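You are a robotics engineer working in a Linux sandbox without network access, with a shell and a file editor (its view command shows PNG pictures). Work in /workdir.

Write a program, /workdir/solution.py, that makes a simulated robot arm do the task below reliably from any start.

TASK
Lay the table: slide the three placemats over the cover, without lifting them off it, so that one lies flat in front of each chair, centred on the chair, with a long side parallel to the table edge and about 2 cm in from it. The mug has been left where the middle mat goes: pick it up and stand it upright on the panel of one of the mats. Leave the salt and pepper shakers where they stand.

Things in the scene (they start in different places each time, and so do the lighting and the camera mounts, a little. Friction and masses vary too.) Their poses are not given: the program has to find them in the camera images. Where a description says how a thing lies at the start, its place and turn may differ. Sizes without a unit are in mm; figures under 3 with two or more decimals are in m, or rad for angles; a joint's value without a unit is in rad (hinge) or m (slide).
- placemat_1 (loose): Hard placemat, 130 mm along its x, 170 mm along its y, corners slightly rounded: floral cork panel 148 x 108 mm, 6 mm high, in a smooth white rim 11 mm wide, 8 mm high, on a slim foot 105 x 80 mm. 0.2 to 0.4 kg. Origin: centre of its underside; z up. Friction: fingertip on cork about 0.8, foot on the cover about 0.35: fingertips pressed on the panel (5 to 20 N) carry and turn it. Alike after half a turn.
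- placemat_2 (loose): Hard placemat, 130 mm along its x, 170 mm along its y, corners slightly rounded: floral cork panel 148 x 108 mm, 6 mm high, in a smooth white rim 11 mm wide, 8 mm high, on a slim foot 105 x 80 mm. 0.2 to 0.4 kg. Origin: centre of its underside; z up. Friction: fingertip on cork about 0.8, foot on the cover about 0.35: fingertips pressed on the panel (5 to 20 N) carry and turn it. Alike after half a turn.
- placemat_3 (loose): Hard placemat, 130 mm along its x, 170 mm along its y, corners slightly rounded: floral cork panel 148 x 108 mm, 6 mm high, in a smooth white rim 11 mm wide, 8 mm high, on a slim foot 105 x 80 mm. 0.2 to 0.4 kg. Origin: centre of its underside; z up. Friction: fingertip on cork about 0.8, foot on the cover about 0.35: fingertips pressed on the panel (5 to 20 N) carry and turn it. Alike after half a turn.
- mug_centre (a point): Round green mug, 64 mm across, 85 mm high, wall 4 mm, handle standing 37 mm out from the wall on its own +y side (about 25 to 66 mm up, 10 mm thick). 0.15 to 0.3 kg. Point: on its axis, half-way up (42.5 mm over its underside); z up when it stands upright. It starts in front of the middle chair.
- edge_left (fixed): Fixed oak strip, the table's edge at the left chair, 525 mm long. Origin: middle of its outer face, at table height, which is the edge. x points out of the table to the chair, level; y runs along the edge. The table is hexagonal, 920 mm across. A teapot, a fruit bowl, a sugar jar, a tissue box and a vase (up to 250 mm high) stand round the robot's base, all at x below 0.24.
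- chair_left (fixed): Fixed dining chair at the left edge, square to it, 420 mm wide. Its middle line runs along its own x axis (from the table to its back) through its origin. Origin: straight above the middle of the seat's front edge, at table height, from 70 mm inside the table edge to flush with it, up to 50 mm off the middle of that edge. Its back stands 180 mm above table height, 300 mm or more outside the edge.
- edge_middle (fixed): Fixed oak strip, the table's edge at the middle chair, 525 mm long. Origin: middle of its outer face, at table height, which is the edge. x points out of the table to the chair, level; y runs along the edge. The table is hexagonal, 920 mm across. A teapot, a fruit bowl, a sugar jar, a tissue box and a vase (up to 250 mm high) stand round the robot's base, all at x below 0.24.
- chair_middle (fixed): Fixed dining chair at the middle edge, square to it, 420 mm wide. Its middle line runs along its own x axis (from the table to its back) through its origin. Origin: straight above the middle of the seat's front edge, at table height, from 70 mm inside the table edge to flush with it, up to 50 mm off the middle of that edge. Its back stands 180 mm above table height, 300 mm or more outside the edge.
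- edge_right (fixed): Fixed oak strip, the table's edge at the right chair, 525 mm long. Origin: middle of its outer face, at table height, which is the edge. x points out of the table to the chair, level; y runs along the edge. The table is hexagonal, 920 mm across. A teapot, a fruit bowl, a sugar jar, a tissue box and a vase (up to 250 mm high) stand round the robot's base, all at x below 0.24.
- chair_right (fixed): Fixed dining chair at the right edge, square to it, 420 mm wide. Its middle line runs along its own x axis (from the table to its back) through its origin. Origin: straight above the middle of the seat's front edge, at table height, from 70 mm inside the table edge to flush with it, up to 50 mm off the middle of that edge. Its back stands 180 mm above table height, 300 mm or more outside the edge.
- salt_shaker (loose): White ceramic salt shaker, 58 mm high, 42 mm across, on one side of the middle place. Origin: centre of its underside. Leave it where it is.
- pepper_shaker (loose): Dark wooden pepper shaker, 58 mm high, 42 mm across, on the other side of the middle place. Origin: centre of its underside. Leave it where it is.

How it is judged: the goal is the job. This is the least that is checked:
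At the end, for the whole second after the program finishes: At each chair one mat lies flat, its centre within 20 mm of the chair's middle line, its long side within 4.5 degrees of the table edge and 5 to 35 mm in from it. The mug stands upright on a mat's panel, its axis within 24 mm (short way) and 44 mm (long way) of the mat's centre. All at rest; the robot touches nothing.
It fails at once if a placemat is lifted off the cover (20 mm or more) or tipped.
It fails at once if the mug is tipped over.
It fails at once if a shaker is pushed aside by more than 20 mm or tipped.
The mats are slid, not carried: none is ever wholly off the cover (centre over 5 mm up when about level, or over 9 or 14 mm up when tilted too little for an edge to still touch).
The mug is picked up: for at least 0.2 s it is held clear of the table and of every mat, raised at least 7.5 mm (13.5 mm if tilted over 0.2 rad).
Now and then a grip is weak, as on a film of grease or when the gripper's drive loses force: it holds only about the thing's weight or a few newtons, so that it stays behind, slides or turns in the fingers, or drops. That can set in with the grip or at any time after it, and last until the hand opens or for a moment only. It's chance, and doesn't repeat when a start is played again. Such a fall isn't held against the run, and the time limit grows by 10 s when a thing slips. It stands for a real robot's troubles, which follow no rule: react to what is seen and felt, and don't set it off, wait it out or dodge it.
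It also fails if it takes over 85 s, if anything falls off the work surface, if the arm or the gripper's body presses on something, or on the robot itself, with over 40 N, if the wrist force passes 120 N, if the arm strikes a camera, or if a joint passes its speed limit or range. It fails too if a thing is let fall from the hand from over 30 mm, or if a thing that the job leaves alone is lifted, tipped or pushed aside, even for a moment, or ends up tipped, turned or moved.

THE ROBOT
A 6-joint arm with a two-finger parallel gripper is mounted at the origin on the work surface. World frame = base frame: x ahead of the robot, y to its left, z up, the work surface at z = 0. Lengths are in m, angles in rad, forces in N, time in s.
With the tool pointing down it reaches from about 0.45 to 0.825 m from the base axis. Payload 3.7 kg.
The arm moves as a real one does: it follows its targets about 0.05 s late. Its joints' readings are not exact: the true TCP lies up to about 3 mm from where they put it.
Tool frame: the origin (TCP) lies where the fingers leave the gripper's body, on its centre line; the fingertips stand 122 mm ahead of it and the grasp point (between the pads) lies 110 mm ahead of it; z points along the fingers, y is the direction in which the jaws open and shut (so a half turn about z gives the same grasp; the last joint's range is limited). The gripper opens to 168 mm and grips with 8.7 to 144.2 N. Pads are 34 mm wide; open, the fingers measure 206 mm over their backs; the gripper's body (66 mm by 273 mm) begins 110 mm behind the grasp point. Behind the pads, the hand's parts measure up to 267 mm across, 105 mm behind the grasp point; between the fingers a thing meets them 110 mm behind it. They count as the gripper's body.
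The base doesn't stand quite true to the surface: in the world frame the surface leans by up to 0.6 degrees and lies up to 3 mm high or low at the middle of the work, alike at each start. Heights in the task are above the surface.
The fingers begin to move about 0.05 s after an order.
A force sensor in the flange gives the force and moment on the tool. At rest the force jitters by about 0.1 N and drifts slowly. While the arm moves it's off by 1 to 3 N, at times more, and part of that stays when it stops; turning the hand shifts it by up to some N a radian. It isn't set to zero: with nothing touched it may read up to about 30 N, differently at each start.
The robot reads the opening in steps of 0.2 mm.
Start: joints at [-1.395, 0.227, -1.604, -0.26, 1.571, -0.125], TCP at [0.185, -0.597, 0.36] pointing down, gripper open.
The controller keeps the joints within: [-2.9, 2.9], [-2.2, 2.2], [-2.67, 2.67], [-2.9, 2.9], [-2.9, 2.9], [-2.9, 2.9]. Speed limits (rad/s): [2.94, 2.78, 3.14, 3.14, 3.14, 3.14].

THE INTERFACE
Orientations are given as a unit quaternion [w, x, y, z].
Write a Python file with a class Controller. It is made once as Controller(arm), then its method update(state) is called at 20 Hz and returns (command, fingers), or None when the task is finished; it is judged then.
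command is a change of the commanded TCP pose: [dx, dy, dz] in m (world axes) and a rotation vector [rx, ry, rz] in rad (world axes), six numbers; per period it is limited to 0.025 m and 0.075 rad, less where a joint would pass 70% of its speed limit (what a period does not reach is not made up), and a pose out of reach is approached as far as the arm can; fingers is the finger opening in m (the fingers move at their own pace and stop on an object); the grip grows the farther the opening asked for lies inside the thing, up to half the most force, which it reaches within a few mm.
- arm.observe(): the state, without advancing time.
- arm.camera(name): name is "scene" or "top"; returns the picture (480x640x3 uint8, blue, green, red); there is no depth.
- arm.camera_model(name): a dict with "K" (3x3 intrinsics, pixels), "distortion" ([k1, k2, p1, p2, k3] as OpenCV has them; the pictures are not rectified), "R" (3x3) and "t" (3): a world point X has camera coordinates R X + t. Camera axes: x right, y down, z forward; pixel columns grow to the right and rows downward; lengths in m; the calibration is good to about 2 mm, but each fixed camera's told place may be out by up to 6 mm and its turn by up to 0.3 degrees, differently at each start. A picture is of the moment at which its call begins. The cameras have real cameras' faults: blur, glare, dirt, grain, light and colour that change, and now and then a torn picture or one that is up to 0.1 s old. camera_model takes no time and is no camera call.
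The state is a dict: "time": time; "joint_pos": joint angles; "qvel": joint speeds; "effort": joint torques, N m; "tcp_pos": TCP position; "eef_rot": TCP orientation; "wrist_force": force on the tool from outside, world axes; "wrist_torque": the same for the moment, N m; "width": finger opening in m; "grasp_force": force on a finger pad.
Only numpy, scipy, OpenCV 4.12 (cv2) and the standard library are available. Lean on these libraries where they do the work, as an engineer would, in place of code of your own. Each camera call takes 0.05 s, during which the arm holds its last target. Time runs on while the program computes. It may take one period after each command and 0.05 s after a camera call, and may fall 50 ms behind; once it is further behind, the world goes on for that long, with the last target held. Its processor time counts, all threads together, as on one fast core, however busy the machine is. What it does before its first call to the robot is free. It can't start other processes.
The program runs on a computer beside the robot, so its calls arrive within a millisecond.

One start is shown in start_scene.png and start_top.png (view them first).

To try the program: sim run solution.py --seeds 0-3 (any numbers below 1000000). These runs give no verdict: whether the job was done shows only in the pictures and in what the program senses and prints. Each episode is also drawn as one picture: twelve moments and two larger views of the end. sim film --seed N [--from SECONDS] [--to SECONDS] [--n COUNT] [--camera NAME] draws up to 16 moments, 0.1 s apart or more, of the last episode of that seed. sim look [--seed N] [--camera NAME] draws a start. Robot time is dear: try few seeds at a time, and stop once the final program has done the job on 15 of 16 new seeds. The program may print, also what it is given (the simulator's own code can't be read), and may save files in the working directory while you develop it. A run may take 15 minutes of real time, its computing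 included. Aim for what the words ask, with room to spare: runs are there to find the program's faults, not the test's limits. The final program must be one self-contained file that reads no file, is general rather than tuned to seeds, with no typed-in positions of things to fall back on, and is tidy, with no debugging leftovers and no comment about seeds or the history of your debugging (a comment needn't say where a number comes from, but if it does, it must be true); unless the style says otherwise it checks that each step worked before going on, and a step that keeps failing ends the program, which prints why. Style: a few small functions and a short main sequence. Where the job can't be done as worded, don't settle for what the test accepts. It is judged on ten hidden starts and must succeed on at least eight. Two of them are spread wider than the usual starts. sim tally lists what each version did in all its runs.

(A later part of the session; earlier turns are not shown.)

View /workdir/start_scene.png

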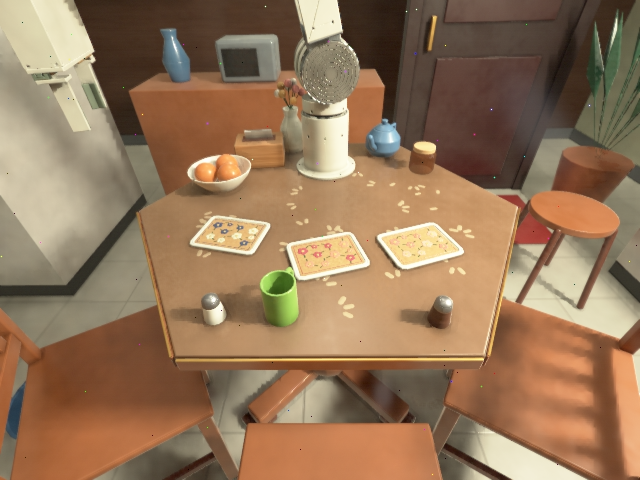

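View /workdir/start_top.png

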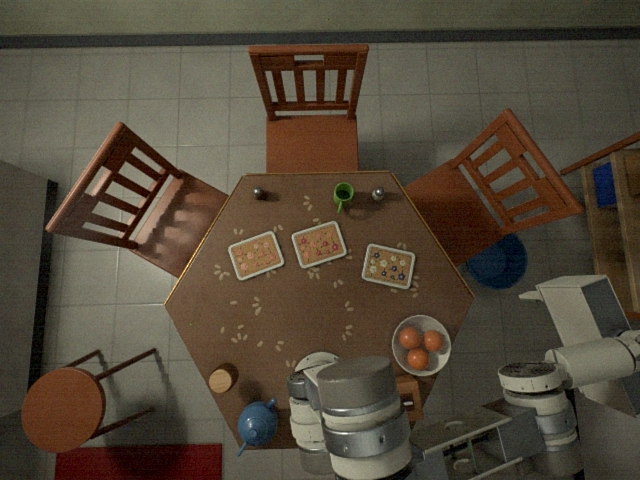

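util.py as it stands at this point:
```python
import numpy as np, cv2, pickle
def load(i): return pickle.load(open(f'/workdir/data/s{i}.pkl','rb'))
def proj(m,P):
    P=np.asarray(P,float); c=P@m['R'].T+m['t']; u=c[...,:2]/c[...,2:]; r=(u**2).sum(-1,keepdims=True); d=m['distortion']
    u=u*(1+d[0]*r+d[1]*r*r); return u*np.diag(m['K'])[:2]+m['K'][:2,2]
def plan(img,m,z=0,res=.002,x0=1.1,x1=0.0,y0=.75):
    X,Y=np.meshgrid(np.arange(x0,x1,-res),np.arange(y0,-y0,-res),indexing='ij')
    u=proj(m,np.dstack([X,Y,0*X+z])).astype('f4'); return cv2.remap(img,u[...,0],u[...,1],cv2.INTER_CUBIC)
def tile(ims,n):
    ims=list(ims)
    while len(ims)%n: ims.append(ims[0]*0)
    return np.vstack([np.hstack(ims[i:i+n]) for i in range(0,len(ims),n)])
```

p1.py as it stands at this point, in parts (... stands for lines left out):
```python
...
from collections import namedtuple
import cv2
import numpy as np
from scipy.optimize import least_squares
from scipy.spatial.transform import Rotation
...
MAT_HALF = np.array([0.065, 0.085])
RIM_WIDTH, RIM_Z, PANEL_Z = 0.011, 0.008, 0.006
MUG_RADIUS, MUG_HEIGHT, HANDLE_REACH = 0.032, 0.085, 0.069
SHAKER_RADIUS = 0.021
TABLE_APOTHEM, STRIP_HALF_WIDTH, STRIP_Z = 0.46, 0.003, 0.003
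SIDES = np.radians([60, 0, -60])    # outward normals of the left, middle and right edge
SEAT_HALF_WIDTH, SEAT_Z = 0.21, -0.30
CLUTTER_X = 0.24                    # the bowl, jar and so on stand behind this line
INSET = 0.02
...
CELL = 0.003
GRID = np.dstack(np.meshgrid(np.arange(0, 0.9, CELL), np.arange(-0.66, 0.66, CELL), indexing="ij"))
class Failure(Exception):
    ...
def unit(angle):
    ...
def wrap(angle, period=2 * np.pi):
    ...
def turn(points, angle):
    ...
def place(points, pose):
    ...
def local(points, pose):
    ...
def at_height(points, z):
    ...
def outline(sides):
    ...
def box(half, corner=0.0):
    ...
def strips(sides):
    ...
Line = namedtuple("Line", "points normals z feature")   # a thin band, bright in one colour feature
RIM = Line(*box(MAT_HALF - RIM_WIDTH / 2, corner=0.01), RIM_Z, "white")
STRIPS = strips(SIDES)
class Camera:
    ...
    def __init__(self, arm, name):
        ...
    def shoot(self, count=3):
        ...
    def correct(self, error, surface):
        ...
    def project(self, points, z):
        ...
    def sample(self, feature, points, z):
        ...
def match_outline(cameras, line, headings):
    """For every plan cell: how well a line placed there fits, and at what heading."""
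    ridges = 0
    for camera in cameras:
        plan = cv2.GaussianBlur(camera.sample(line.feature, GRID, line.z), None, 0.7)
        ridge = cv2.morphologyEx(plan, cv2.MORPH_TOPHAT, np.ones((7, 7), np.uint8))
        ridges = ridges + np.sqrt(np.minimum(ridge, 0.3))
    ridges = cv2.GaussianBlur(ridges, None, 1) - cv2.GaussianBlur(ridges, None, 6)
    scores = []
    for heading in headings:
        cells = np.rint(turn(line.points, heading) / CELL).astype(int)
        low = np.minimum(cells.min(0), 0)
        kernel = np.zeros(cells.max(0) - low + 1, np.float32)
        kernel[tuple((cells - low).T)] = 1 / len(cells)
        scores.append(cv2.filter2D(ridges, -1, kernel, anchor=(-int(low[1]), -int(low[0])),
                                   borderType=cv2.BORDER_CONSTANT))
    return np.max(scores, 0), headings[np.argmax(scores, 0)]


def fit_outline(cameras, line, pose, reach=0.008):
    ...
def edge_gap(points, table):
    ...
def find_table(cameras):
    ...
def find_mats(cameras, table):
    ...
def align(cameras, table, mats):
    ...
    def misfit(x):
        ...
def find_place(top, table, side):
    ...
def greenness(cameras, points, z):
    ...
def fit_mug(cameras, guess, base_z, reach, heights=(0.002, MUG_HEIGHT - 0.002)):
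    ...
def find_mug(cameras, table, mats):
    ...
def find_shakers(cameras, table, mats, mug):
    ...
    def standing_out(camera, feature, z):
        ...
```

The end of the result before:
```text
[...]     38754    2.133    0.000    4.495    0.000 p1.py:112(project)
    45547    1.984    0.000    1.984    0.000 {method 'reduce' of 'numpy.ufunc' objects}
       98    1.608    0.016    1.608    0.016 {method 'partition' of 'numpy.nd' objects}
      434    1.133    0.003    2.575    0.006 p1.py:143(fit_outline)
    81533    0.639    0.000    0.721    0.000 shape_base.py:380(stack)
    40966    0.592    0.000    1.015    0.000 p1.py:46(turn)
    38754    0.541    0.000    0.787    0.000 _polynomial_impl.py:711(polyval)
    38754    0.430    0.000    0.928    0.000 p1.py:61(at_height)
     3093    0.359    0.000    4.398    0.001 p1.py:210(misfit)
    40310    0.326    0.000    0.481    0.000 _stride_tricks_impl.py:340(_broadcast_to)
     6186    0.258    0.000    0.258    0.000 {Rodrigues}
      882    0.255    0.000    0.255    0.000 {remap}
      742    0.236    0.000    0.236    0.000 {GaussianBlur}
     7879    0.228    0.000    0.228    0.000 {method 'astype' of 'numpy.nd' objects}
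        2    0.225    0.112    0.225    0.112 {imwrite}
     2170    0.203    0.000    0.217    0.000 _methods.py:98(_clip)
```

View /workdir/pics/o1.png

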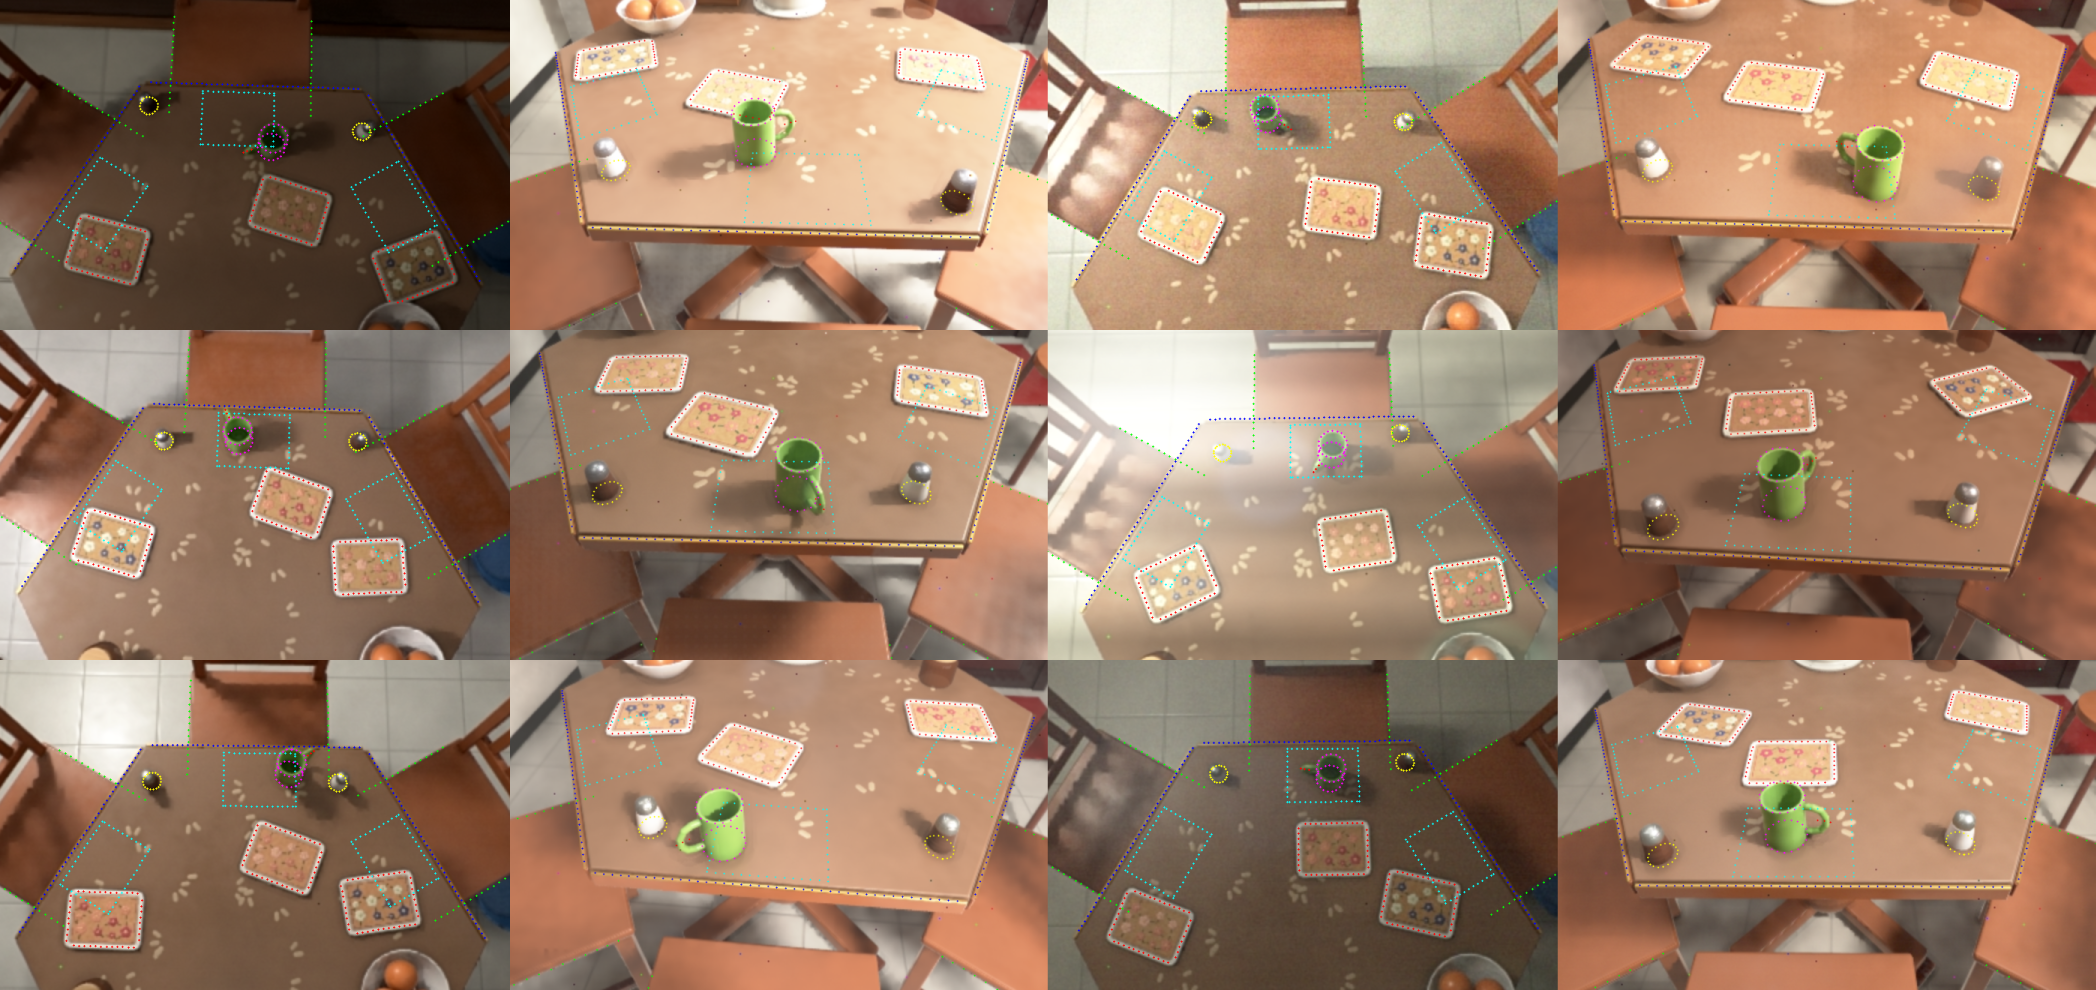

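```bash
cd /workdir; python3 - <<'E'
s=open('p1.py').read()
a=s.index('    scores = []\n'); b=s.index('    return np.max(scores, 0)')
s=s[:a]+'''    pad, (rows, columns) = int(abs(line.points).max() * 1.5 / CELL), ridges.shape
    ridges = np.pad(ridges, pad)
    scores = [sum(ridges[i:i + rows, j:j + columns] for i, j in np.rint(turn(line.points[::2], heading) / CELL).astype(int) + pad)
              for heading in headings]
'''+s[b:]
open('p1.py','w').write(s)
E
OMP_NUM_THREADS=1 python3 t1.py p1 | grep ' T ' | cut -c1-32,140-
cat p1.py > probe.py; cat >> probe.py <<'E'
import pickle
TIP=0.122
class Controller:
    def __init__(s,arm):
        s.arm=arm; s.gen=s.main(); s.log=[]; s.w=0.09; s.tag=''
    def update(s,st):
        s.st=st; c=next(s.gen,None)
        if c is None: pickle.dump((s.log,s.pics),open('/workdir/log.pkl','wb'))
        return c
    def step(s,p,h,roll=0):
        R=Rotation.from_euler('ZX',[h,np.pi+roll]); p=np.array(p,float)
        c=np.r_[p-s.p,(R*s.R.inv()).as_rotvec()]; s.p,s.R,s.h=p,R,h
        s.log.append(dict(s.st,cp=p,ch=h,roll=roll,tag=s.tag)); yield c,s.w
    def go(s,x,y,z,h,v=.4):
        pol=lambda p,h:np.array([np.hypot(p[0],p[1]),np.arctan2(p[1],p[0]),p[2],h])
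        a,b=pol(s.p,s.h),pol([x,y,z+TIP],h); d=b-a
        T=max(np.linalg.norm(d[:3]*[1,max(a[0],b[0]),1])/v,abs(d[3])/1.2,.2)*1.57; n=int(T/.05)+1
        for i in range(1,n+1):
            q=a+d*(1-np.cos(np.pi*i/n))/2; yield from s.step([*(q[0]*unit(q[1])),q[2]],q[3])
    def wait(s,n):
        for _ in range(n): yield from s.step(s.p,s.h)
    def snap(s): s.pics.append([s.arm.camera(n) for n in ('top','scene')])
    def main(s):
        s.pics=[]
        s.p=s.st['tcp_pos'].copy(); s.R=Rotation.from_quat(np.roll(s.st['eef_rot'],-1)); s.h=np.arctan2(*s.R.as_matrix()[1::-1,0])
        C=top,scene=[Camera(s.arm,n) for n in ('top','scene')]
        for c in C:c.shoot()
        T=find_table(C); M=find_mats(C,T); T=align(C,T,M); M=find_mats(C,T)
        G=[find_place(top,T,a) for a in SIDES]; mug,_=find_mug(C,T,M)
        print(M,G,mug)
        m,g=M[2],G[2]
        s.tag='go'; yield from s.go(*m[:2],.12,m[2]); yield from s.go(*m[:2],.02,m[2]); yield from s.wait(8)
        f0=s.st['wrist_force'][2]; s.tag='down'
        while s.st['wrist_force'][2]-f0<3: yield from s.step(s.p-[0,0,.0005],s.h)
        s.tag='hold'; yield from s.wait(6); s.snap()
        s.tag='press'
        for i in range(20): yield from s.step(s.p+[0,0,np.clip((s.st['wrist_force'][2]-f0-12)*2e-5,-.0003,.0003)],s.h)
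        s.tag='slide'
        for i in range(1,51):
            q=m+(g-m)*(1-np.cos(np.pi*i/50))/2
            yield from s.step([*q[:2],s.p[2]+np.clip((s.st['wrist_force'][2]-f0-12)*2e-5,-.0003,.0003)],q[2])
        s.tag='end'; yield from s.wait(6)
        s.tag='up'; yield from s.go(*g[:2],.12,g[2]); yield from s.wait(3); s.snap()
        for az in (0,.5):
            yield from s.go(*(.56*unit(az)),.13,az); yield from s.wait(4); s.snap()
        for c in C:c.shoot()
        print('err',fit_outline(C,RIM,g,.02)[0]-g)
        s.tag='reach'; yield from s.go(.40,0,.13,0,.2); yield from s.wait(6)
        s.tag='reach2'; yield from s.go(.36,0,.13,0,.1); yield from s.wait(6)
E
sim run probe.py --seeds 3; cat > pl.py <<'E'
import pickle,numpy as np,cv2
from util import tile
np.set_printoptions(precision=2,suppress=True,linewidth=220)
L,P=pickle.load(open('log.pkl','rb'))
i0=[i for i,l in enumerate(L) if l['tag']=='down'][0]; f0=L[i0]['wrist_force']; m0=L[i0]['wrist_torque']
for i,l in enumerate(L):
  if i%(1 if l['tag'] in('hold','press') else 3)==0: print('%.2f'%l['time'],l['tag'],(l['cp']*1000-[0,0,122]).round(1),((l['tcp_pos']-l['cp'])*1000).round(1),l['wrist_force']-f0,l['wrist_torque']-m0,l['joint_pos'][[1,2,5]],round(l['width'],4))
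cv2.imwrite('pics/p.png',tile([x for p in P for x in p],4))
E
python3 pl.py
```

View /workdir/pics/p.png

```text
  T [ 0.2722  0.002  -0.0035] ch
  T [ 0.2696  0.004  -0.0001] ch 0.31
  T [0.272  0.0032 0.0003] chair30
  T [ 0.2712 -0.0009  0.0038] ch 0.28
  T [0.2691 0.0012 0.0026] chair29
  T [ 0.2721  0.0002 -0.0001] ch3 0.28
  T [ 0.2716 -0.0017  0.0061] ch 0.28
  T [0.2696 0.0005 0.0002] chair30
  T [ 0.2748 -0.0003  0.0006] ch 0.30
  T [0.2706 0.0029 0.0006] chair
  T [ 0.2719  0.0036 -0.0013] ch30
  T [ 0.2673 -0.0019  0.0045] ch0.31
  T [ 0.27    0.0033 -0.003 ] ch 0.31
  T [0.2706 0.0022 0.0004] chair34
seed 3: ran (19.54 s, 0.59 s of it while the program computed)
  peaks (forces smoothed over 0.04 s; joint_speed as a share of its limit): {'wrist_N': 17.61, 'joint_speed': 0.63}
  printed:
    [array([ 0.3708    ,  0.3045    , -0.19107969]), array([ 0.5644    ,  0.0593    , -0.44424598]), array([ 0.4035    , -0.1512    , -0.06352546])] [array([0.43482464, 0.33753793, 1.05119211]), array([ 0.64635859, -0.04187964,  0.00399456]), array([ 0.44616325, -0.33294118, -1.04320299])] [ 0.59891667 -0.10333333  0.        ]
    err [-0.00225     0.02225     0.18884892]
seed 3 drawn, picture: /workdir/pics/film_15_3.png
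1 run
0.00 go [ 185.6 -596.3  237.4] [-0.5 -0.4  0.1] [0.75 0.23 0.21] [ 0.   -0.01  0.06] [ 0.23 -1.6  -0.13] 0.168
1.04 go [ 193.  -590.8  235.6] [-6.6 -5.   1.4] [-0.6  -0.38 -0.35] [-0.09  0.13  0.04] [ 0.23 -1.61 -0.13] 0.1583
1.19 go [ 208.6 -578.7  231.7] [-11.8  -9.2   2.9] [-0.43 -1.32 -0.25] [-0.07  0.11  0.03] [ 0.21 -1.63 -0.13] 0.1358
1.34 go [ 231.  -559.7  225.8] [-15.  -13.2   4.7] [ 0.24 -0.9   1.45] [-0.05  0.07  0.04] [ 0.2  -1.67 -0.15] 0.1125
1.49 go [ 258.  -533.9  218.2] [-17.4 -17.3   5.9] [ 0.35 -0.41 -1.02] [-0.06  0.05  0.04] [ 0.17 -1.72 -0.17] 0.0925
1.64 go [ 287.4 -501.6  209.2] [-18.5 -21.4   6.9] [-0.56 -0.65  0.54] [-0.06  0.01  0.05] [ 0.14 -1.78 -0.19] 0.0901
1.79 go [ 316.6 -463.5  199. ] [-18.1 -24.8   7.6] [ 1.31 -1.67  0.66] [-0.04 -0.02  0.03] [ 0.1  -1.85 -0.22] 0.0901
1.94 go [ 343.2 -421.1  188.1] [-16.2 -27.3   8.1] [ 1.77 -2.51 -0.09] [-0.03 -0.03  0.04] [ 0.07 -1.93 -0.25] 0.0901
2.09 go [ 365.7 -376.3  176.9] [-13.3 -28.5   8.4] [ 0.21 -0.35  0.67] [-0.01 -0.05  0.03] [ 0.03 -2.01 -0.28] 0.0901
2.24 go [ 383.  -331.1  165.7] [ -9.9 -28.3   8.3] [1.28 0.15 0.77] [ 0.03 -0.07  0.04] [-0.01 -2.09 -0.31] 0.0901
2.39 go [ 394.9 -287.8  155. ] [ -6.4 -26.6   8. ] [-1.08  0.49  2.13] [ 0.05 -0.06  0.02] [-0.05 -2.16 -0.35] 0.0901
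2.54 go [ 401.8 -248.3  145.1] [ -3.4 -23.8   7.4] [-0.58  0.05  0.54] [ 0.06 -0.05  0.02] [-0.08 -2.23 -0.38] 0.0901
2.69 go [ 405.  -214.4  136.5] [ -1.2 -20.    6.5] [ 1.15  0.71 -1.36] [ 0.09 -0.02 -0.  ] [-0.11 -2.29 -0.41] 0.0901
2.84 go [ 405.5 -187.1  129.5] [  0.2 -15.4   5.5] [0.56 0.85 0.28] [ 0.11 -0.02  0.02] [-0.14 -2.34 -0.43] 0.0901
2.99 go [ 404.8 -167.3  124.3] [  0.8 -10.6   4.3] [-0.54  1.01 -0.4 ] [ 0.13 -0.02  0.03] [-0.16 -2.38 -0.45] 0.0901
3.14 go [ 403.9 -155.2  121.1] [ 0.7 -6.2  2.9] [-1.08  1.06 -0.15] [0.11 0.02 0.02] [-0.17 -2.41 -0.47] 0.0901
3.29 go [ 403.5 -151.2  120. ] [ 0.2 -1.6  1.4] [-0.68  0.69 -0.56] [ 0.11  0.02 -0.  ] [-0.18 -2.43 -0.48] 0.0901
3.44 go [ 403.5 -151.2   89.1] [ 1.5 -1.  31. ] [-2.    0.52  5.01] [0.06 0.1  0.01] [-0.17 -2.44 -0.48] 0.0901
3.59 go [ 403.5 -151.2   34.6] [ 4.3 -2.7 47.7] [-0.18  0.22  4.36] [-0.   -0.03 -0.01] [-0.03 -2.5  -0.48] 0.0901
3.74 go [ 403.5 -151.2   20. ] [-2.8  1.3 -0.8] [-0.3   0.55 -6.08] [ 0.03 -0.02  0.02] [ 0.21 -2.54 -0.48] 0.0901
3.89 go [ 403.5 -151.2   20. ] [-3.4  1.5 -6.7] [-1.46  1.14 -1.94] [0.04 0.06 0.  ] [ 0.23 -2.54 -0.48] 0.0901
4.04 go [ 403.5 -151.2   20. ] [ 2.5 -2.   7.6] [ 0.28 -0.43  2.22] [-0.03 -0.05 -0.  ] [ 0.2  -2.54 -0.48] 0.0901
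4.19 down [ 403.5 -151.2   19. ] [ 1.5 -1.5  5.6] [0.03 0.54 0.16] [0.01 0.   0.  ] [ 0.21 -2.54 -0.48] 0.0901
4.34 down [ 403.5 -151.2   17.5] [ 0.7 -1.   3.1] [-0.67 -0.18 -0.23] [ 0.02  0.01 -0.01] [ 0.22 -2.54 -0.48] 0.0901
4.49 down [ 403.5 -151.2   16. ] [ 0.3 -0.6  2.1] [-0.62  0.43  0.45] [0.02 0.01 0.  ] [ 0.23 -2.54 -0.48] 0.0901
4.64 down [ 403.5 -151.2   14.5] [ 0.2 -0.4  2.1] [-0.82  0.6   0.24] [ 0.02 -0.    0.  ] [ 0.24 -2.54 -0.48] 0.0901
4.79 down [ 403.5 -151.2   13. ] [ 0.1 -0.3  2. ] [-0.57  0.45  0.1 ] [0.02 0.   0.01] [ 0.25 -2.54 -0.48] 0.0901
4.94 down [ 403.5 -151.2   11.5] [ 0.1 -0.3  1.9] [-0.69  0.37 -0.12] [0.02 0.01 0.02] [ 0.25 -2.55 -0.48] 0.0901
5.09 down [ 403.5 -151.2   10. ] [ 0.1 -0.3  1.9] [-0.26  0.02  0.2 ] [ 0.03 -0.   -0.01] [ 0.26 -2.55 -0.48] 0.0901
5.24 down [ 403.5 -151.2    8.5] [ 0.1 -0.3  1.9] [-0.29  0.32  0.18] [ 0.03 -0.    0.01] [ 0.27 -2.55 -0.48] 0.0901
5.39 down [ 403.5 -151.2    7. ] [ 0.1 -0.3  1.9] [-0.51  0.29  0.2 ] [0.01 0.01 0.02] [ 0.28 -2.55 -0.48] 0.0901
5.54 down [ 403.5 -151.2    5.5] [ 0.1 -0.3  1.9] [-0.11  0.21 -0.18] [0.01 0.   0.  ] [ 0.29 -2.55 -0.48] 0.0901
5.69 down [ 403.5 -151.2    4. ] [ 0.1 -0.3  1.9] [-0.51  0.37  0.17] [ 0.01 -0.    0.  ] [ 0.29 -2.55 -0.48] 0.0901
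5.84 down [ 403.5 -151.2    2.5] [ 0.1 -0.3  1.9] [-0.47 -0.01  0.15] [0.01 0.01 0.01] [ 0.3  -2.55 -0.48] 0.0901
5.99 down [ 403.5 -151.2    1. ] [ 0.1 -0.3  1.9] [-0.72  0.53  0.09] [0.01 0.01 0.01] [ 0.31 -2.55 -0.48] 0.0901
6.04 hold [ 403.5 -151.2    1. ] [ 0.1 -0.3  1.4] [-2.97  2.57  7.76] [ 0.19  0.71 -0.16] [ 0.31 -2.55 -0.48] 0.0899
6.09 hold [ 403.5 -151.2    1. ] [ 0.3 -0.4  1.3] [-3.87  3.08 17.04] [-0.03  1.2  -0.13] [ 0.31 -2.55 -0.48] 0.0899
6.14 hold [ 403.5 -151.2    1. ] [ 0.4 -0.5  1.3] [-4.36  3.18 18.1 ] [ 0.07  1.36 -0.12] [ 0.31 -2.55 -0.48] 0.0899
6.19 hold [ 403.5 -151.2    1. ] [ 0.4 -0.5  1.3] [-3.91  3.08 17.4 ] [-0.    1.26 -0.11] [ 0.31 -2.55 -0.48] 0.0899
6.24 hold [ 403.5 -151.2    1. ] [ 0.4 -0.5  1.3] [-4.22  2.85 17.35] [ 0.01  1.25 -0.12] [ 0.31 -2.55 -0.48] 0.0899
6.29 hold [ 403.5 -151.2    1. ] [ 0.4 -0.5  1.3] [-4.2  3.1 17.2] [ 0.01  1.26 -0.11] [ 0.31 -2.55 -0.48] 0.0899
6.34 press [ 403.5 -151.2    1.1] [ 0.4 -0.5  1.2] [-4.14  2.88 17.27] [ 0.01  1.26 -0.12] [ 0.31 -2.55 -0.48] 0.0899
6.49 press [ 403.5 -151.2    1.2] [ 0.4 -0.5  1.1] [-4.04  2.89 16.93] [ 0.01  1.25 -0.12] [ 0.31 -2.55 -0.48] 0.0899
6.54 press [ 403.5 -151.2    1.2] [ 0.4 -0.5  1.1] [-3.63  2.25 11.12] [-0.06  0.99 -0.09] [ 0.31 -2.55 -0.48] 0.0899
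6.59 press [ 403.5 -151.2    1.1] [ 0.4 -0.5  1.3] [-1.02  0.74  7.55] [-0.36  0.31 -0.03] [ 0.31 -2.55 -0.48] 0.0899
6.64 press [ 403.5 -151.2    1. ] [ 0.4 -0.5  1.4] [-1.15  0.68  6.9 ] [-0.34  0.24 -0.03] [ 0.31 -2.55 -0.48] 0.0899
6.69 press [ 403.5 -151.2    0.9] [ 0.4 -0.5  1.5] [-1.12  0.83  6.82] [-0.32  0.22 -0.03] [ 0.31 -2.55 -0.48] 0.0899
6.74 press [ 403.5 -151.2    0.8] [ 0.4 -0.5  1.6] [-0.93  0.74  7.23] [-0.33  0.23 -0.03] [ 0.31 -2.55 -0.48] 0.0899
6.79 press [ 403.5 -151.2    0.8] [ 0.4 -0.5  1.6] [-1.85  1.68  9.78] [-0.21  0.54 -0.06] [ 0.31 -2.55 -0.48] 0.0899
6.84 press [ 403.5 -151.2    0.8] [ 0.4 -0.5  1.5] [-3.68  2.74 13.14] [ 0.04  1.07 -0.1 ] [ 0.31 -2.55 -0.48] 0.0899
6.89 press [ 403.5 -151.2    0.8] [ 0.4 -0.5  1.5] [-3.49  2.48 13.65] [ 0.03  1.08 -0.09] [ 0.31 -2.55 -0.48] 0.0899
6.94 press [ 403.5 -151.2    0.8] [ 0.4 -0.5  1.5] [-3.78  2.6  13.64] [ 0.02  1.07 -0.09] [ 0.31 -2.55 -0.48] 0.0899
6.99 press [ 403.5 -151.2    0.9] [ 0.4 -0.5  1.4] [-3.57  2.48 13.67] [ 0.03  1.07 -0.07] [ 0.31 -2.55 -0.48] 0.0899
7.04 press [ 403.5 -151.2    0.9] [ 0.4 -0.5  1.4] [-3.72  2.53 13.67] [ 0.03  1.06 -0.07] [ 0.31 -2.55 -0.48] 0.0899
7.09 press [ 403.5 -151.2    0.9] [ 0.4 -0.5  1.4] [-3.5   2.49 13.75] [ 0.03  1.07 -0.08] [ 0.31 -2.55 -0.48] 0.0899
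7.14 press [ 403.5 -151.2    1. ] [ 0.5 -0.5  1.3] [-3.91  2.79 13.68] [ 0.04  1.08 -0.08] [ 0.31 -2.55 -0.48] 0.0899
7.19 press [ 403.5 -151.2    1. ] [ 0.4 -0.5  1.3] [-3.85  2.67 13.69] [ 0.04  1.07 -0.08] [ 0.31 -2.55 -0.48] 0.0899
7.24 press [ 403.5 -151.2    1. ] [ 0.4 -0.5  1.3] [-3.54  2.62 13.71] [ 0.04  1.06 -0.09] [ 0.31 -2.55 -0.48] 0.0899
7.29 press [ 403.5 -151.2    1.1] [ 0.4 -0.5  1.2] [-3.91  2.48 13.58] [ 0.04  1.06 -0.08] [ 0.31 -2.55 -0.48] 0.0899
7.34 press [ 403.5 -151.2    1.1] [ 0.4 -0.5  1.2] [-3.56  2.56 13.31] [ 0.04  1.05 -0.08] [ 0.31 -2.55 -0.48] 0.0899
7.39 press [ 403.5 -151.2    1.1] [ 0.4 -0.5  1.2] [-2.82  2.01 11.8 ] [-0.09  0.81 -0.05] [ 0.31 -2.55 -0.48] 0.0899
7.44 slide [ 403.5 -151.4    1.1] [ 0.4 -0.3  1.3] [-2.11  1.55 10.13] [-0.21  0.56 -0.04] [ 0.31 -2.55 -0.48] 0.0899
7.59 slide [ 404.2 -154.1    0.9] [-0.2  2.3  1.4] [-0.87  3.14  9.23] [0.26 0.16 0.03] [ 0.31 -2.55 -0.48] 0.0899
7.74 slide [ 405.5 -159.8    0.7] [-0.5  5.   1.6] [-0.79  3.45  9.21] [ 0.37  0.17 -0.01] [ 0.32 -2.54 -0.46] 0.0899
7.89 slide [ 407.6 -168.6    0.7] [-0.8  6.7  1.6] [-0.84  3.84 11.98] [ 0.37  0.2  -0.  ] [ 0.32 -2.53 -0.44] 0.0899
8.04 slide [ 410.2 -179.9    0.6] [-1.1  8.4  1.7] [-0.55  4.07 10.68] [ 0.38  0.2  -0.01] [ 0.33 -2.51 -0.4 ] 0.0899
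8.19 slide [ 413.4 -193.4    0.6] [-1.4  9.7  1.7] [-0.62  3.43 11.03] [ 0.37  0.24 -0.01] [ 0.34 -2.48 -0.35] 0.0899
8.34 slide [ 417.  -208.6    0.6] [-1.6 10.7  1.7] [-0.26  3.49 11.95] [ 0.4   0.3  -0.02] [ 0.36 -2.46 -0.3 ] 0.0899
8.49 slide [ 420.8 -225.     0.5] [-1.8 11.4  1.7] [ 0.2   3.48 10.78] [ 0.41  0.31 -0.02] [ 0.37 -2.42 -0.24] 0.0899
8.64 slide [ 424.8 -242.1    0.5] [-1.8 11.7  1.6] [-0.28  4.7  11.64] [ 0.49  0.38 -0.05] [ 0.39 -2.38 -0.17] 0.0899
8.79 slide [ 428.8 -259.1    0.5] [-1.8 11.6  1.6] [-0.15  4.21 11.65] [ 0.52  0.43 -0.06] [ 0.41 -2.34 -0.1 ] 0.0899
8.94 slide [ 432.7 -275.5    0.5] [-1.7 11.2  1.6] [ 1.01  3.75 11.6 ] [ 0.56  0.49 -0.08] [ 0.43 -2.3  -0.03] 0.0899
9.09 slide [ 436.3 -290.8    0.4] [-1.4 10.3  1.5] [ 0.81  4.31 12.  ] [ 0.58  0.56 -0.08] [ 0.45 -2.26  0.04] 0.0899
9.24 slide [ 439.4 -304.3    0.4] [-1.1  9.1  1.5] [ 0.02  4.1  11.92] [ 0.62  0.6  -0.09] [ 0.47 -2.23  0.1 ] 0.0899
9.39 slide [ 442.1 -315.6    0.4] [-0.8  7.6  1.4] [-0.4   3.01 11.39] [ 0.59  0.66 -0.09] [ 0.48 -2.19  0.15] 0.0899
9.54 slide [ 444.1 -324.3    0.4] [-0.4  5.9  1.4] [ 0.34  3.26 12.07] [ 0.63  0.69 -0.08] [ 0.5  -2.17  0.2 ] 0.0899
9.69 slide [ 445.5 -330.1    0.4] [0.  3.9 1.4] [ 0.06  2.96 11.94] [ 0.64  0.71 -0.09] [ 0.51 -2.14  0.23] 0.0899
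9.84 slide [ 446.1 -332.8    0.4] [0.5 1.9 1.3] [ 0.12  3.21 11.67] [ 0.64  0.72 -0.09] [ 0.51 -2.13  0.25] 0.0899
9.99 end [ 446.2 -332.9    0.4] [0.9 0.5 1.3] [-0.05  3.52 11.72] [ 0.67  0.78 -0.08] [ 0.52 -2.13  0.26] 0.0899
10.14 end [ 446.2 -332.9    0.4] [0.9 0.5 1.3] [ 0.03  3.54 12.11] [ 0.63  0.72 -0.08] [ 0.52 -2.13  0.26] 0.0899
10.29 up [ 446.2 -332.9   11.8] [  0.8   0.5 -10.1] [ 3.28 -1.08 10.07] [-0.46 -0.17  0.17] [ 0.52 -2.13  0.26] 0.0899
10.44 up [ 446.2 -332.9   60.2] [ -2.9   4.  -45. ] [-1.97  0.39 -8.37] [0.06 0.07 0.03] [ 0.46 -2.13  0.26] 0.0899
10.59 up [ 446.2 -332.9  108.6] [ -0.6   1.7 -32.5] [ 0.25 -0.71  0.93] [-0.03 -0.05  0.05] [ 0.3  -2.09  0.26] 0.0901
10.74 up [ 446.2 -332.9  120. ] [ 1.9 -0.7  5.4] [0.99 0.82 5.5 ] [ 0.01 -0.01  0.05] [ 0.2  -2.05  0.26] 0.0901
10.89 up [ 446.8 -332.1  120. ] [ 0.7 -1.   4.7] [ 0.53  0.11 -0.49] [0.02 0.   0.04] [ 0.19 -2.04  0.26] 0.0901
11.14 up [ 456.  -319.7  120.5] [ -8.4 -10.6  -2.4] [-0.86 -2.03 -0.88] [-0.23  0.17  0.03] [ 0.2  -2.05  0.26] 0.0901
11.29 up [ 474.  -292.8  121.4] [-14.  -20.2  -1.6] [-1.51 -1.37 -0.68] [-0.16  0.09  0.02] [ 0.2  -2.05  0.23] 0.0901
11.44 up [ 496.9 -252.9  122.7] [-15.9 -27.8  -1.3] [-1.01 -0.47  0.15] [-0.15  0.03  0.02] [ 0.2  -2.04  0.19] 0.0901
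11.59 up [ 519.8 -203.1  124.2] [-15.1 -33.4  -1.5] [ 0.14 -0.65 -0.38] [-0.11 -0.02  0.03] [ 0.2  -2.04  0.13] 0.0901
11.74 up [ 538.6 -148.3  125.8] [-11.9 -35.5  -1.5] [ 1.09  1.3  -1.38] [-0.01 -0.09  0.03] [ 0.2  -2.04  0.07] 0.0901
11.89 up [551.  -94.8 127.3] [ -7.6 -33.3  -1.4] [2.48 0.82 0.23] [ 0.06 -0.08  0.03] [ 0.19 -2.03  0.01] 0.0901
12.04 up [557.4 -49.1 128.6] [ -3.8 -26.9  -1.2] [ 0.49  0.96 -0.72] [ 0.15 -0.07  0.01] [ 0.19 -2.03 -0.05] 0.0901
12.19 up [559.6 -16.6 129.5] [ -1.4 -17.2  -1. ] [-0.46  0.89  0.62] [ 0.19 -0.04  0.02] [ 0.19 -2.03 -0.1 ] 0.0901
12.34 up [560.   -1.1 130. ] [-0.6 -5.5 -0.6] [-0.75  1.75  0.14] [ 0.27 -0.01  0.01] [ 0.19 -2.02 -0.13] 0.0901
12.49 up [560.   0. 130.] [-0.2  1.4  0.3] [-0.35  0.9  -0.25] [ 0.1  -0.01  0.01] [ 0.19 -2.02 -0.14] 0.0901
12.64 up [560.    1.4 130. ] [-0.1 -2.2  0.6] [-0.2  -0.35 -0.24] [-0.03  0.   -0.  ] [ 0.19 -2.02 -0.14] 0.0901
12.89 up [559.6  22.2 130. ] [  0.5 -19.3   0.8] [ 0.37 -3.29 -0.74] [-0.37 -0.   -0.02] [ 0.19 -2.02 -0.14] 0.0901
13.04 up [556.3  64.2 130. ] [  2.8 -32.2   0.9] [ 0.29 -2.46  0.47] [-0.23 -0.04 -0.01] [ 0.19 -2.02 -0.14] 0.0901
13.19 up [547.2 119.2 130. ] [  7.  -38.5   0.9] [ 0.38 -0.85 -1.14] [-0.11 -0.08 -0.01] [ 0.19 -2.02 -0.14] 0.0901
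13.34 up [531.5 176.4 130. ] [ 11.1 -37.6   1. ] [-0.73 -0.59  2.72] [ 0.01 -0.07 -0.01] [ 0.19 -2.02 -0.14] 0.0901
13.49 up [512.8 225.1 130. ] [ 12.2 -29.9   1. ] [ 1.35  1.96 -0.53] [ 0.16 -0.   -0.02] [ 0.19 -2.02 -0.14] 0.0901
13.64 up [497.4 257.3 130. ] [  8.7 -17.3   1.1] [-0.76  1.11 -0.2 ] [ 0.23  0.07 -0.02] [ 0.19 -2.02 -0.14] 0.0901
13.79 up [491.4 268.5 130. ] [ 1.5 -2.6  1.1] [-2.45  1.42  1.19] [ 0.32  0.15 -0.01] [ 0.19 -2.02 -0.14] 0.0901
13.94 up [491.4 268.5 130. ] [-0.5  1.1  1.1] [-1.28  0.2  -0.14] [ 0.05  0.01 -0.03] [ 0.19 -2.02 -0.14] 0.0901
14.49 reach [491.4 267.3 130. ] [ 0.9 -0.3  1.1] [-0.92  0.49 -0.15] [ 0.03  0.01 -0.02] [ 0.19 -2.02 -0.14] 0.0901
14.64 reach [491.2 260.9 130. ] [0.5 3.9 0.6] [-1.25  0.42 -0.31] [ 0.09  0.   -0.01] [ 0.18 -2.03 -0.14] 0.0901
14.79 reach [490.7 249.4 130. ] [0.4 7.5 0.5] [-1.03  0.72 -0.14] [ 0.07 -0.01 -0.02] [ 0.17 -2.04 -0.14] 0.0901
14.94 reach [489.6 233.3 130. ] [ 0.9 10.3  0.9] [-1.34  0.71  0.05] [ 0.07 -0.02 -0.01] [ 0.15 -2.06 -0.14] 0.0901
15.09 reach [487.4 213.4 130. ] [ 1.6 12.6  0.9] [-0.99  0.18  0.06] [ 0.05 -0.02 -0.01] [ 0.13 -2.09 -0.15] 0.0901
15.24 reach [483.9 190.5 130. ] [ 2.5 14.3  0.9] [-1.9   0.24  0.03] [ 0.05 -0.02 -0.02] [ 0.1  -2.13 -0.15] 0.0901
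15.39 reach [478.7 165.6 130. ] [ 3.5 15.4  1. ] [ 0.29  1.49 -0.46] [ 0.02 -0.02 -0.02] [ 0.06 -2.17 -0.15] 0.0901
15.54 reach [471.9 140.  130. ] [ 4.6 15.8  1. ] [ 0.3   0.31 -0.12] [ 0.02 -0.02 -0.02] [ 0.02 -2.21 -0.16] 0.0901
15.69 reach [463.6 114.6 130. ] [ 5.6 15.4  1.1] [ 0.36  0.02 -0.49] [ 0.   -0.01 -0.01] [-0.02 -2.25 -0.16] 0.0901
15.84 reach [454.   90.4 130. ] [ 6.6 14.5  1.5] [-0.73  0.23 -0.75] [-0.01 -0.   -0.01] [-0.07 -2.3  -0.17] 0.0901
15.99 reach [443.6  68.2 130. ] [ 7.  13.   1.5] [ 0.24 -0.58 -1.18] [-0.01  0.01 -0.01] [-0.12 -2.34 -0.17] 0.0901
16.14 reach [433.1  48.7 130. ] [ 7.  11.2  1.5] [-1.17  0.03 -0.06] [-0.02  0.01 -0.01] [-0.16 -2.38 -0.18] 0.0901
16.29 reach [423.1  32.2 130. ] [6.5 9.2 1.5] [-0.84 -0.22  0.8 ] [-0.03  0.02 -0.  ] [-0.21 -2.41 -0.18] 0.0901
16.44 reach [414.3  19.  130. ] [5.5 7.3 1.3] [-1.05  0.33 -0.05] [-0.02  0.03 -0.01] [-0.25 -2.44 -0.19] 0.0901
16.59 reach [407.2   9.3 130. ] [4.3 5.3 1.2] [-0.89  0.55  0.15] [-0.02  0.03 -0.  ] [-0.28 -2.46 -0.19] 0.0901
16.74 reach [402.4   3.  130. ] [2.8 3.2 1.1] [-0.52 -0.39 -0.26] [-0.04  0.04  0.  ] [-0.31 -2.48 -0.19] 0.0901
16.89 reach [400.2   0.2 130. ] [1.2 1.1 1.1] [-1.12  0.56 -0.49] [-0.04  0.03 -0.  ] [-0.32 -2.49 -0.2 ] 0.0901
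17.04 reach [400.   0. 130.] [ 0.1 -0.3  1. ] [-0.59  0.43  0.22] [-0.02  0.01  0.  ] [-0.33 -2.49 -0.2 ] 0.0901
17.19 reach [400.   0. 130.] [ 0.  -0.3  1. ] [-0.16  0.71  0.12] [ 0.02 -0.    0.  ] [-0.33 -2.49 -0.2 ] 0.0901
17.34 reach2 [397.7   0.  130. ] [ 2.3 -0.3  0.9] [0.18 0.61 0.57] [ 0.01 -0.06 -0.01] [-0.33 -2.49 -0.2 ] 0.0901
17.49 reach2 [387.1   0.  130. ] [ 7.5  0.2 -0.9] [ 0.54  0.62 -1.45] [ 0.03 -0.12 -0.01] [-0.35 -2.51 -0.2 ] 0.0901
17.64 reach2 [372.9   0.  130. ] [ 8.9  0.1 -0.2] [ 0.1   0.25 -0.04] [ 0.01 -0.03 -0.  ] [-0.4  -2.54 -0.21] 0.0901
17.79 reach2 [362.3   0.  130. ] [6.  0.  1.1] [-0.56  0.87  0.15] [0.   0.08 0.  ] [-0.47 -2.57 -0.21] 0.0901
17.94 reach2 [360.   0. 130.] [ 0.6 -0.2  2.4] [-1.38  0.38  0.08] [ 0.01  0.13 -0.  ] [-0.52 -2.59 -0.22] 0.0901
18.09 reach2 [360.   0. 130.] [-0.2 -0.2  1. ] [-0.65  0.52  0.05] [ 0.02 -0.01 -0.  ] [-0.52 -2.59 -0.22] 0.0901
```

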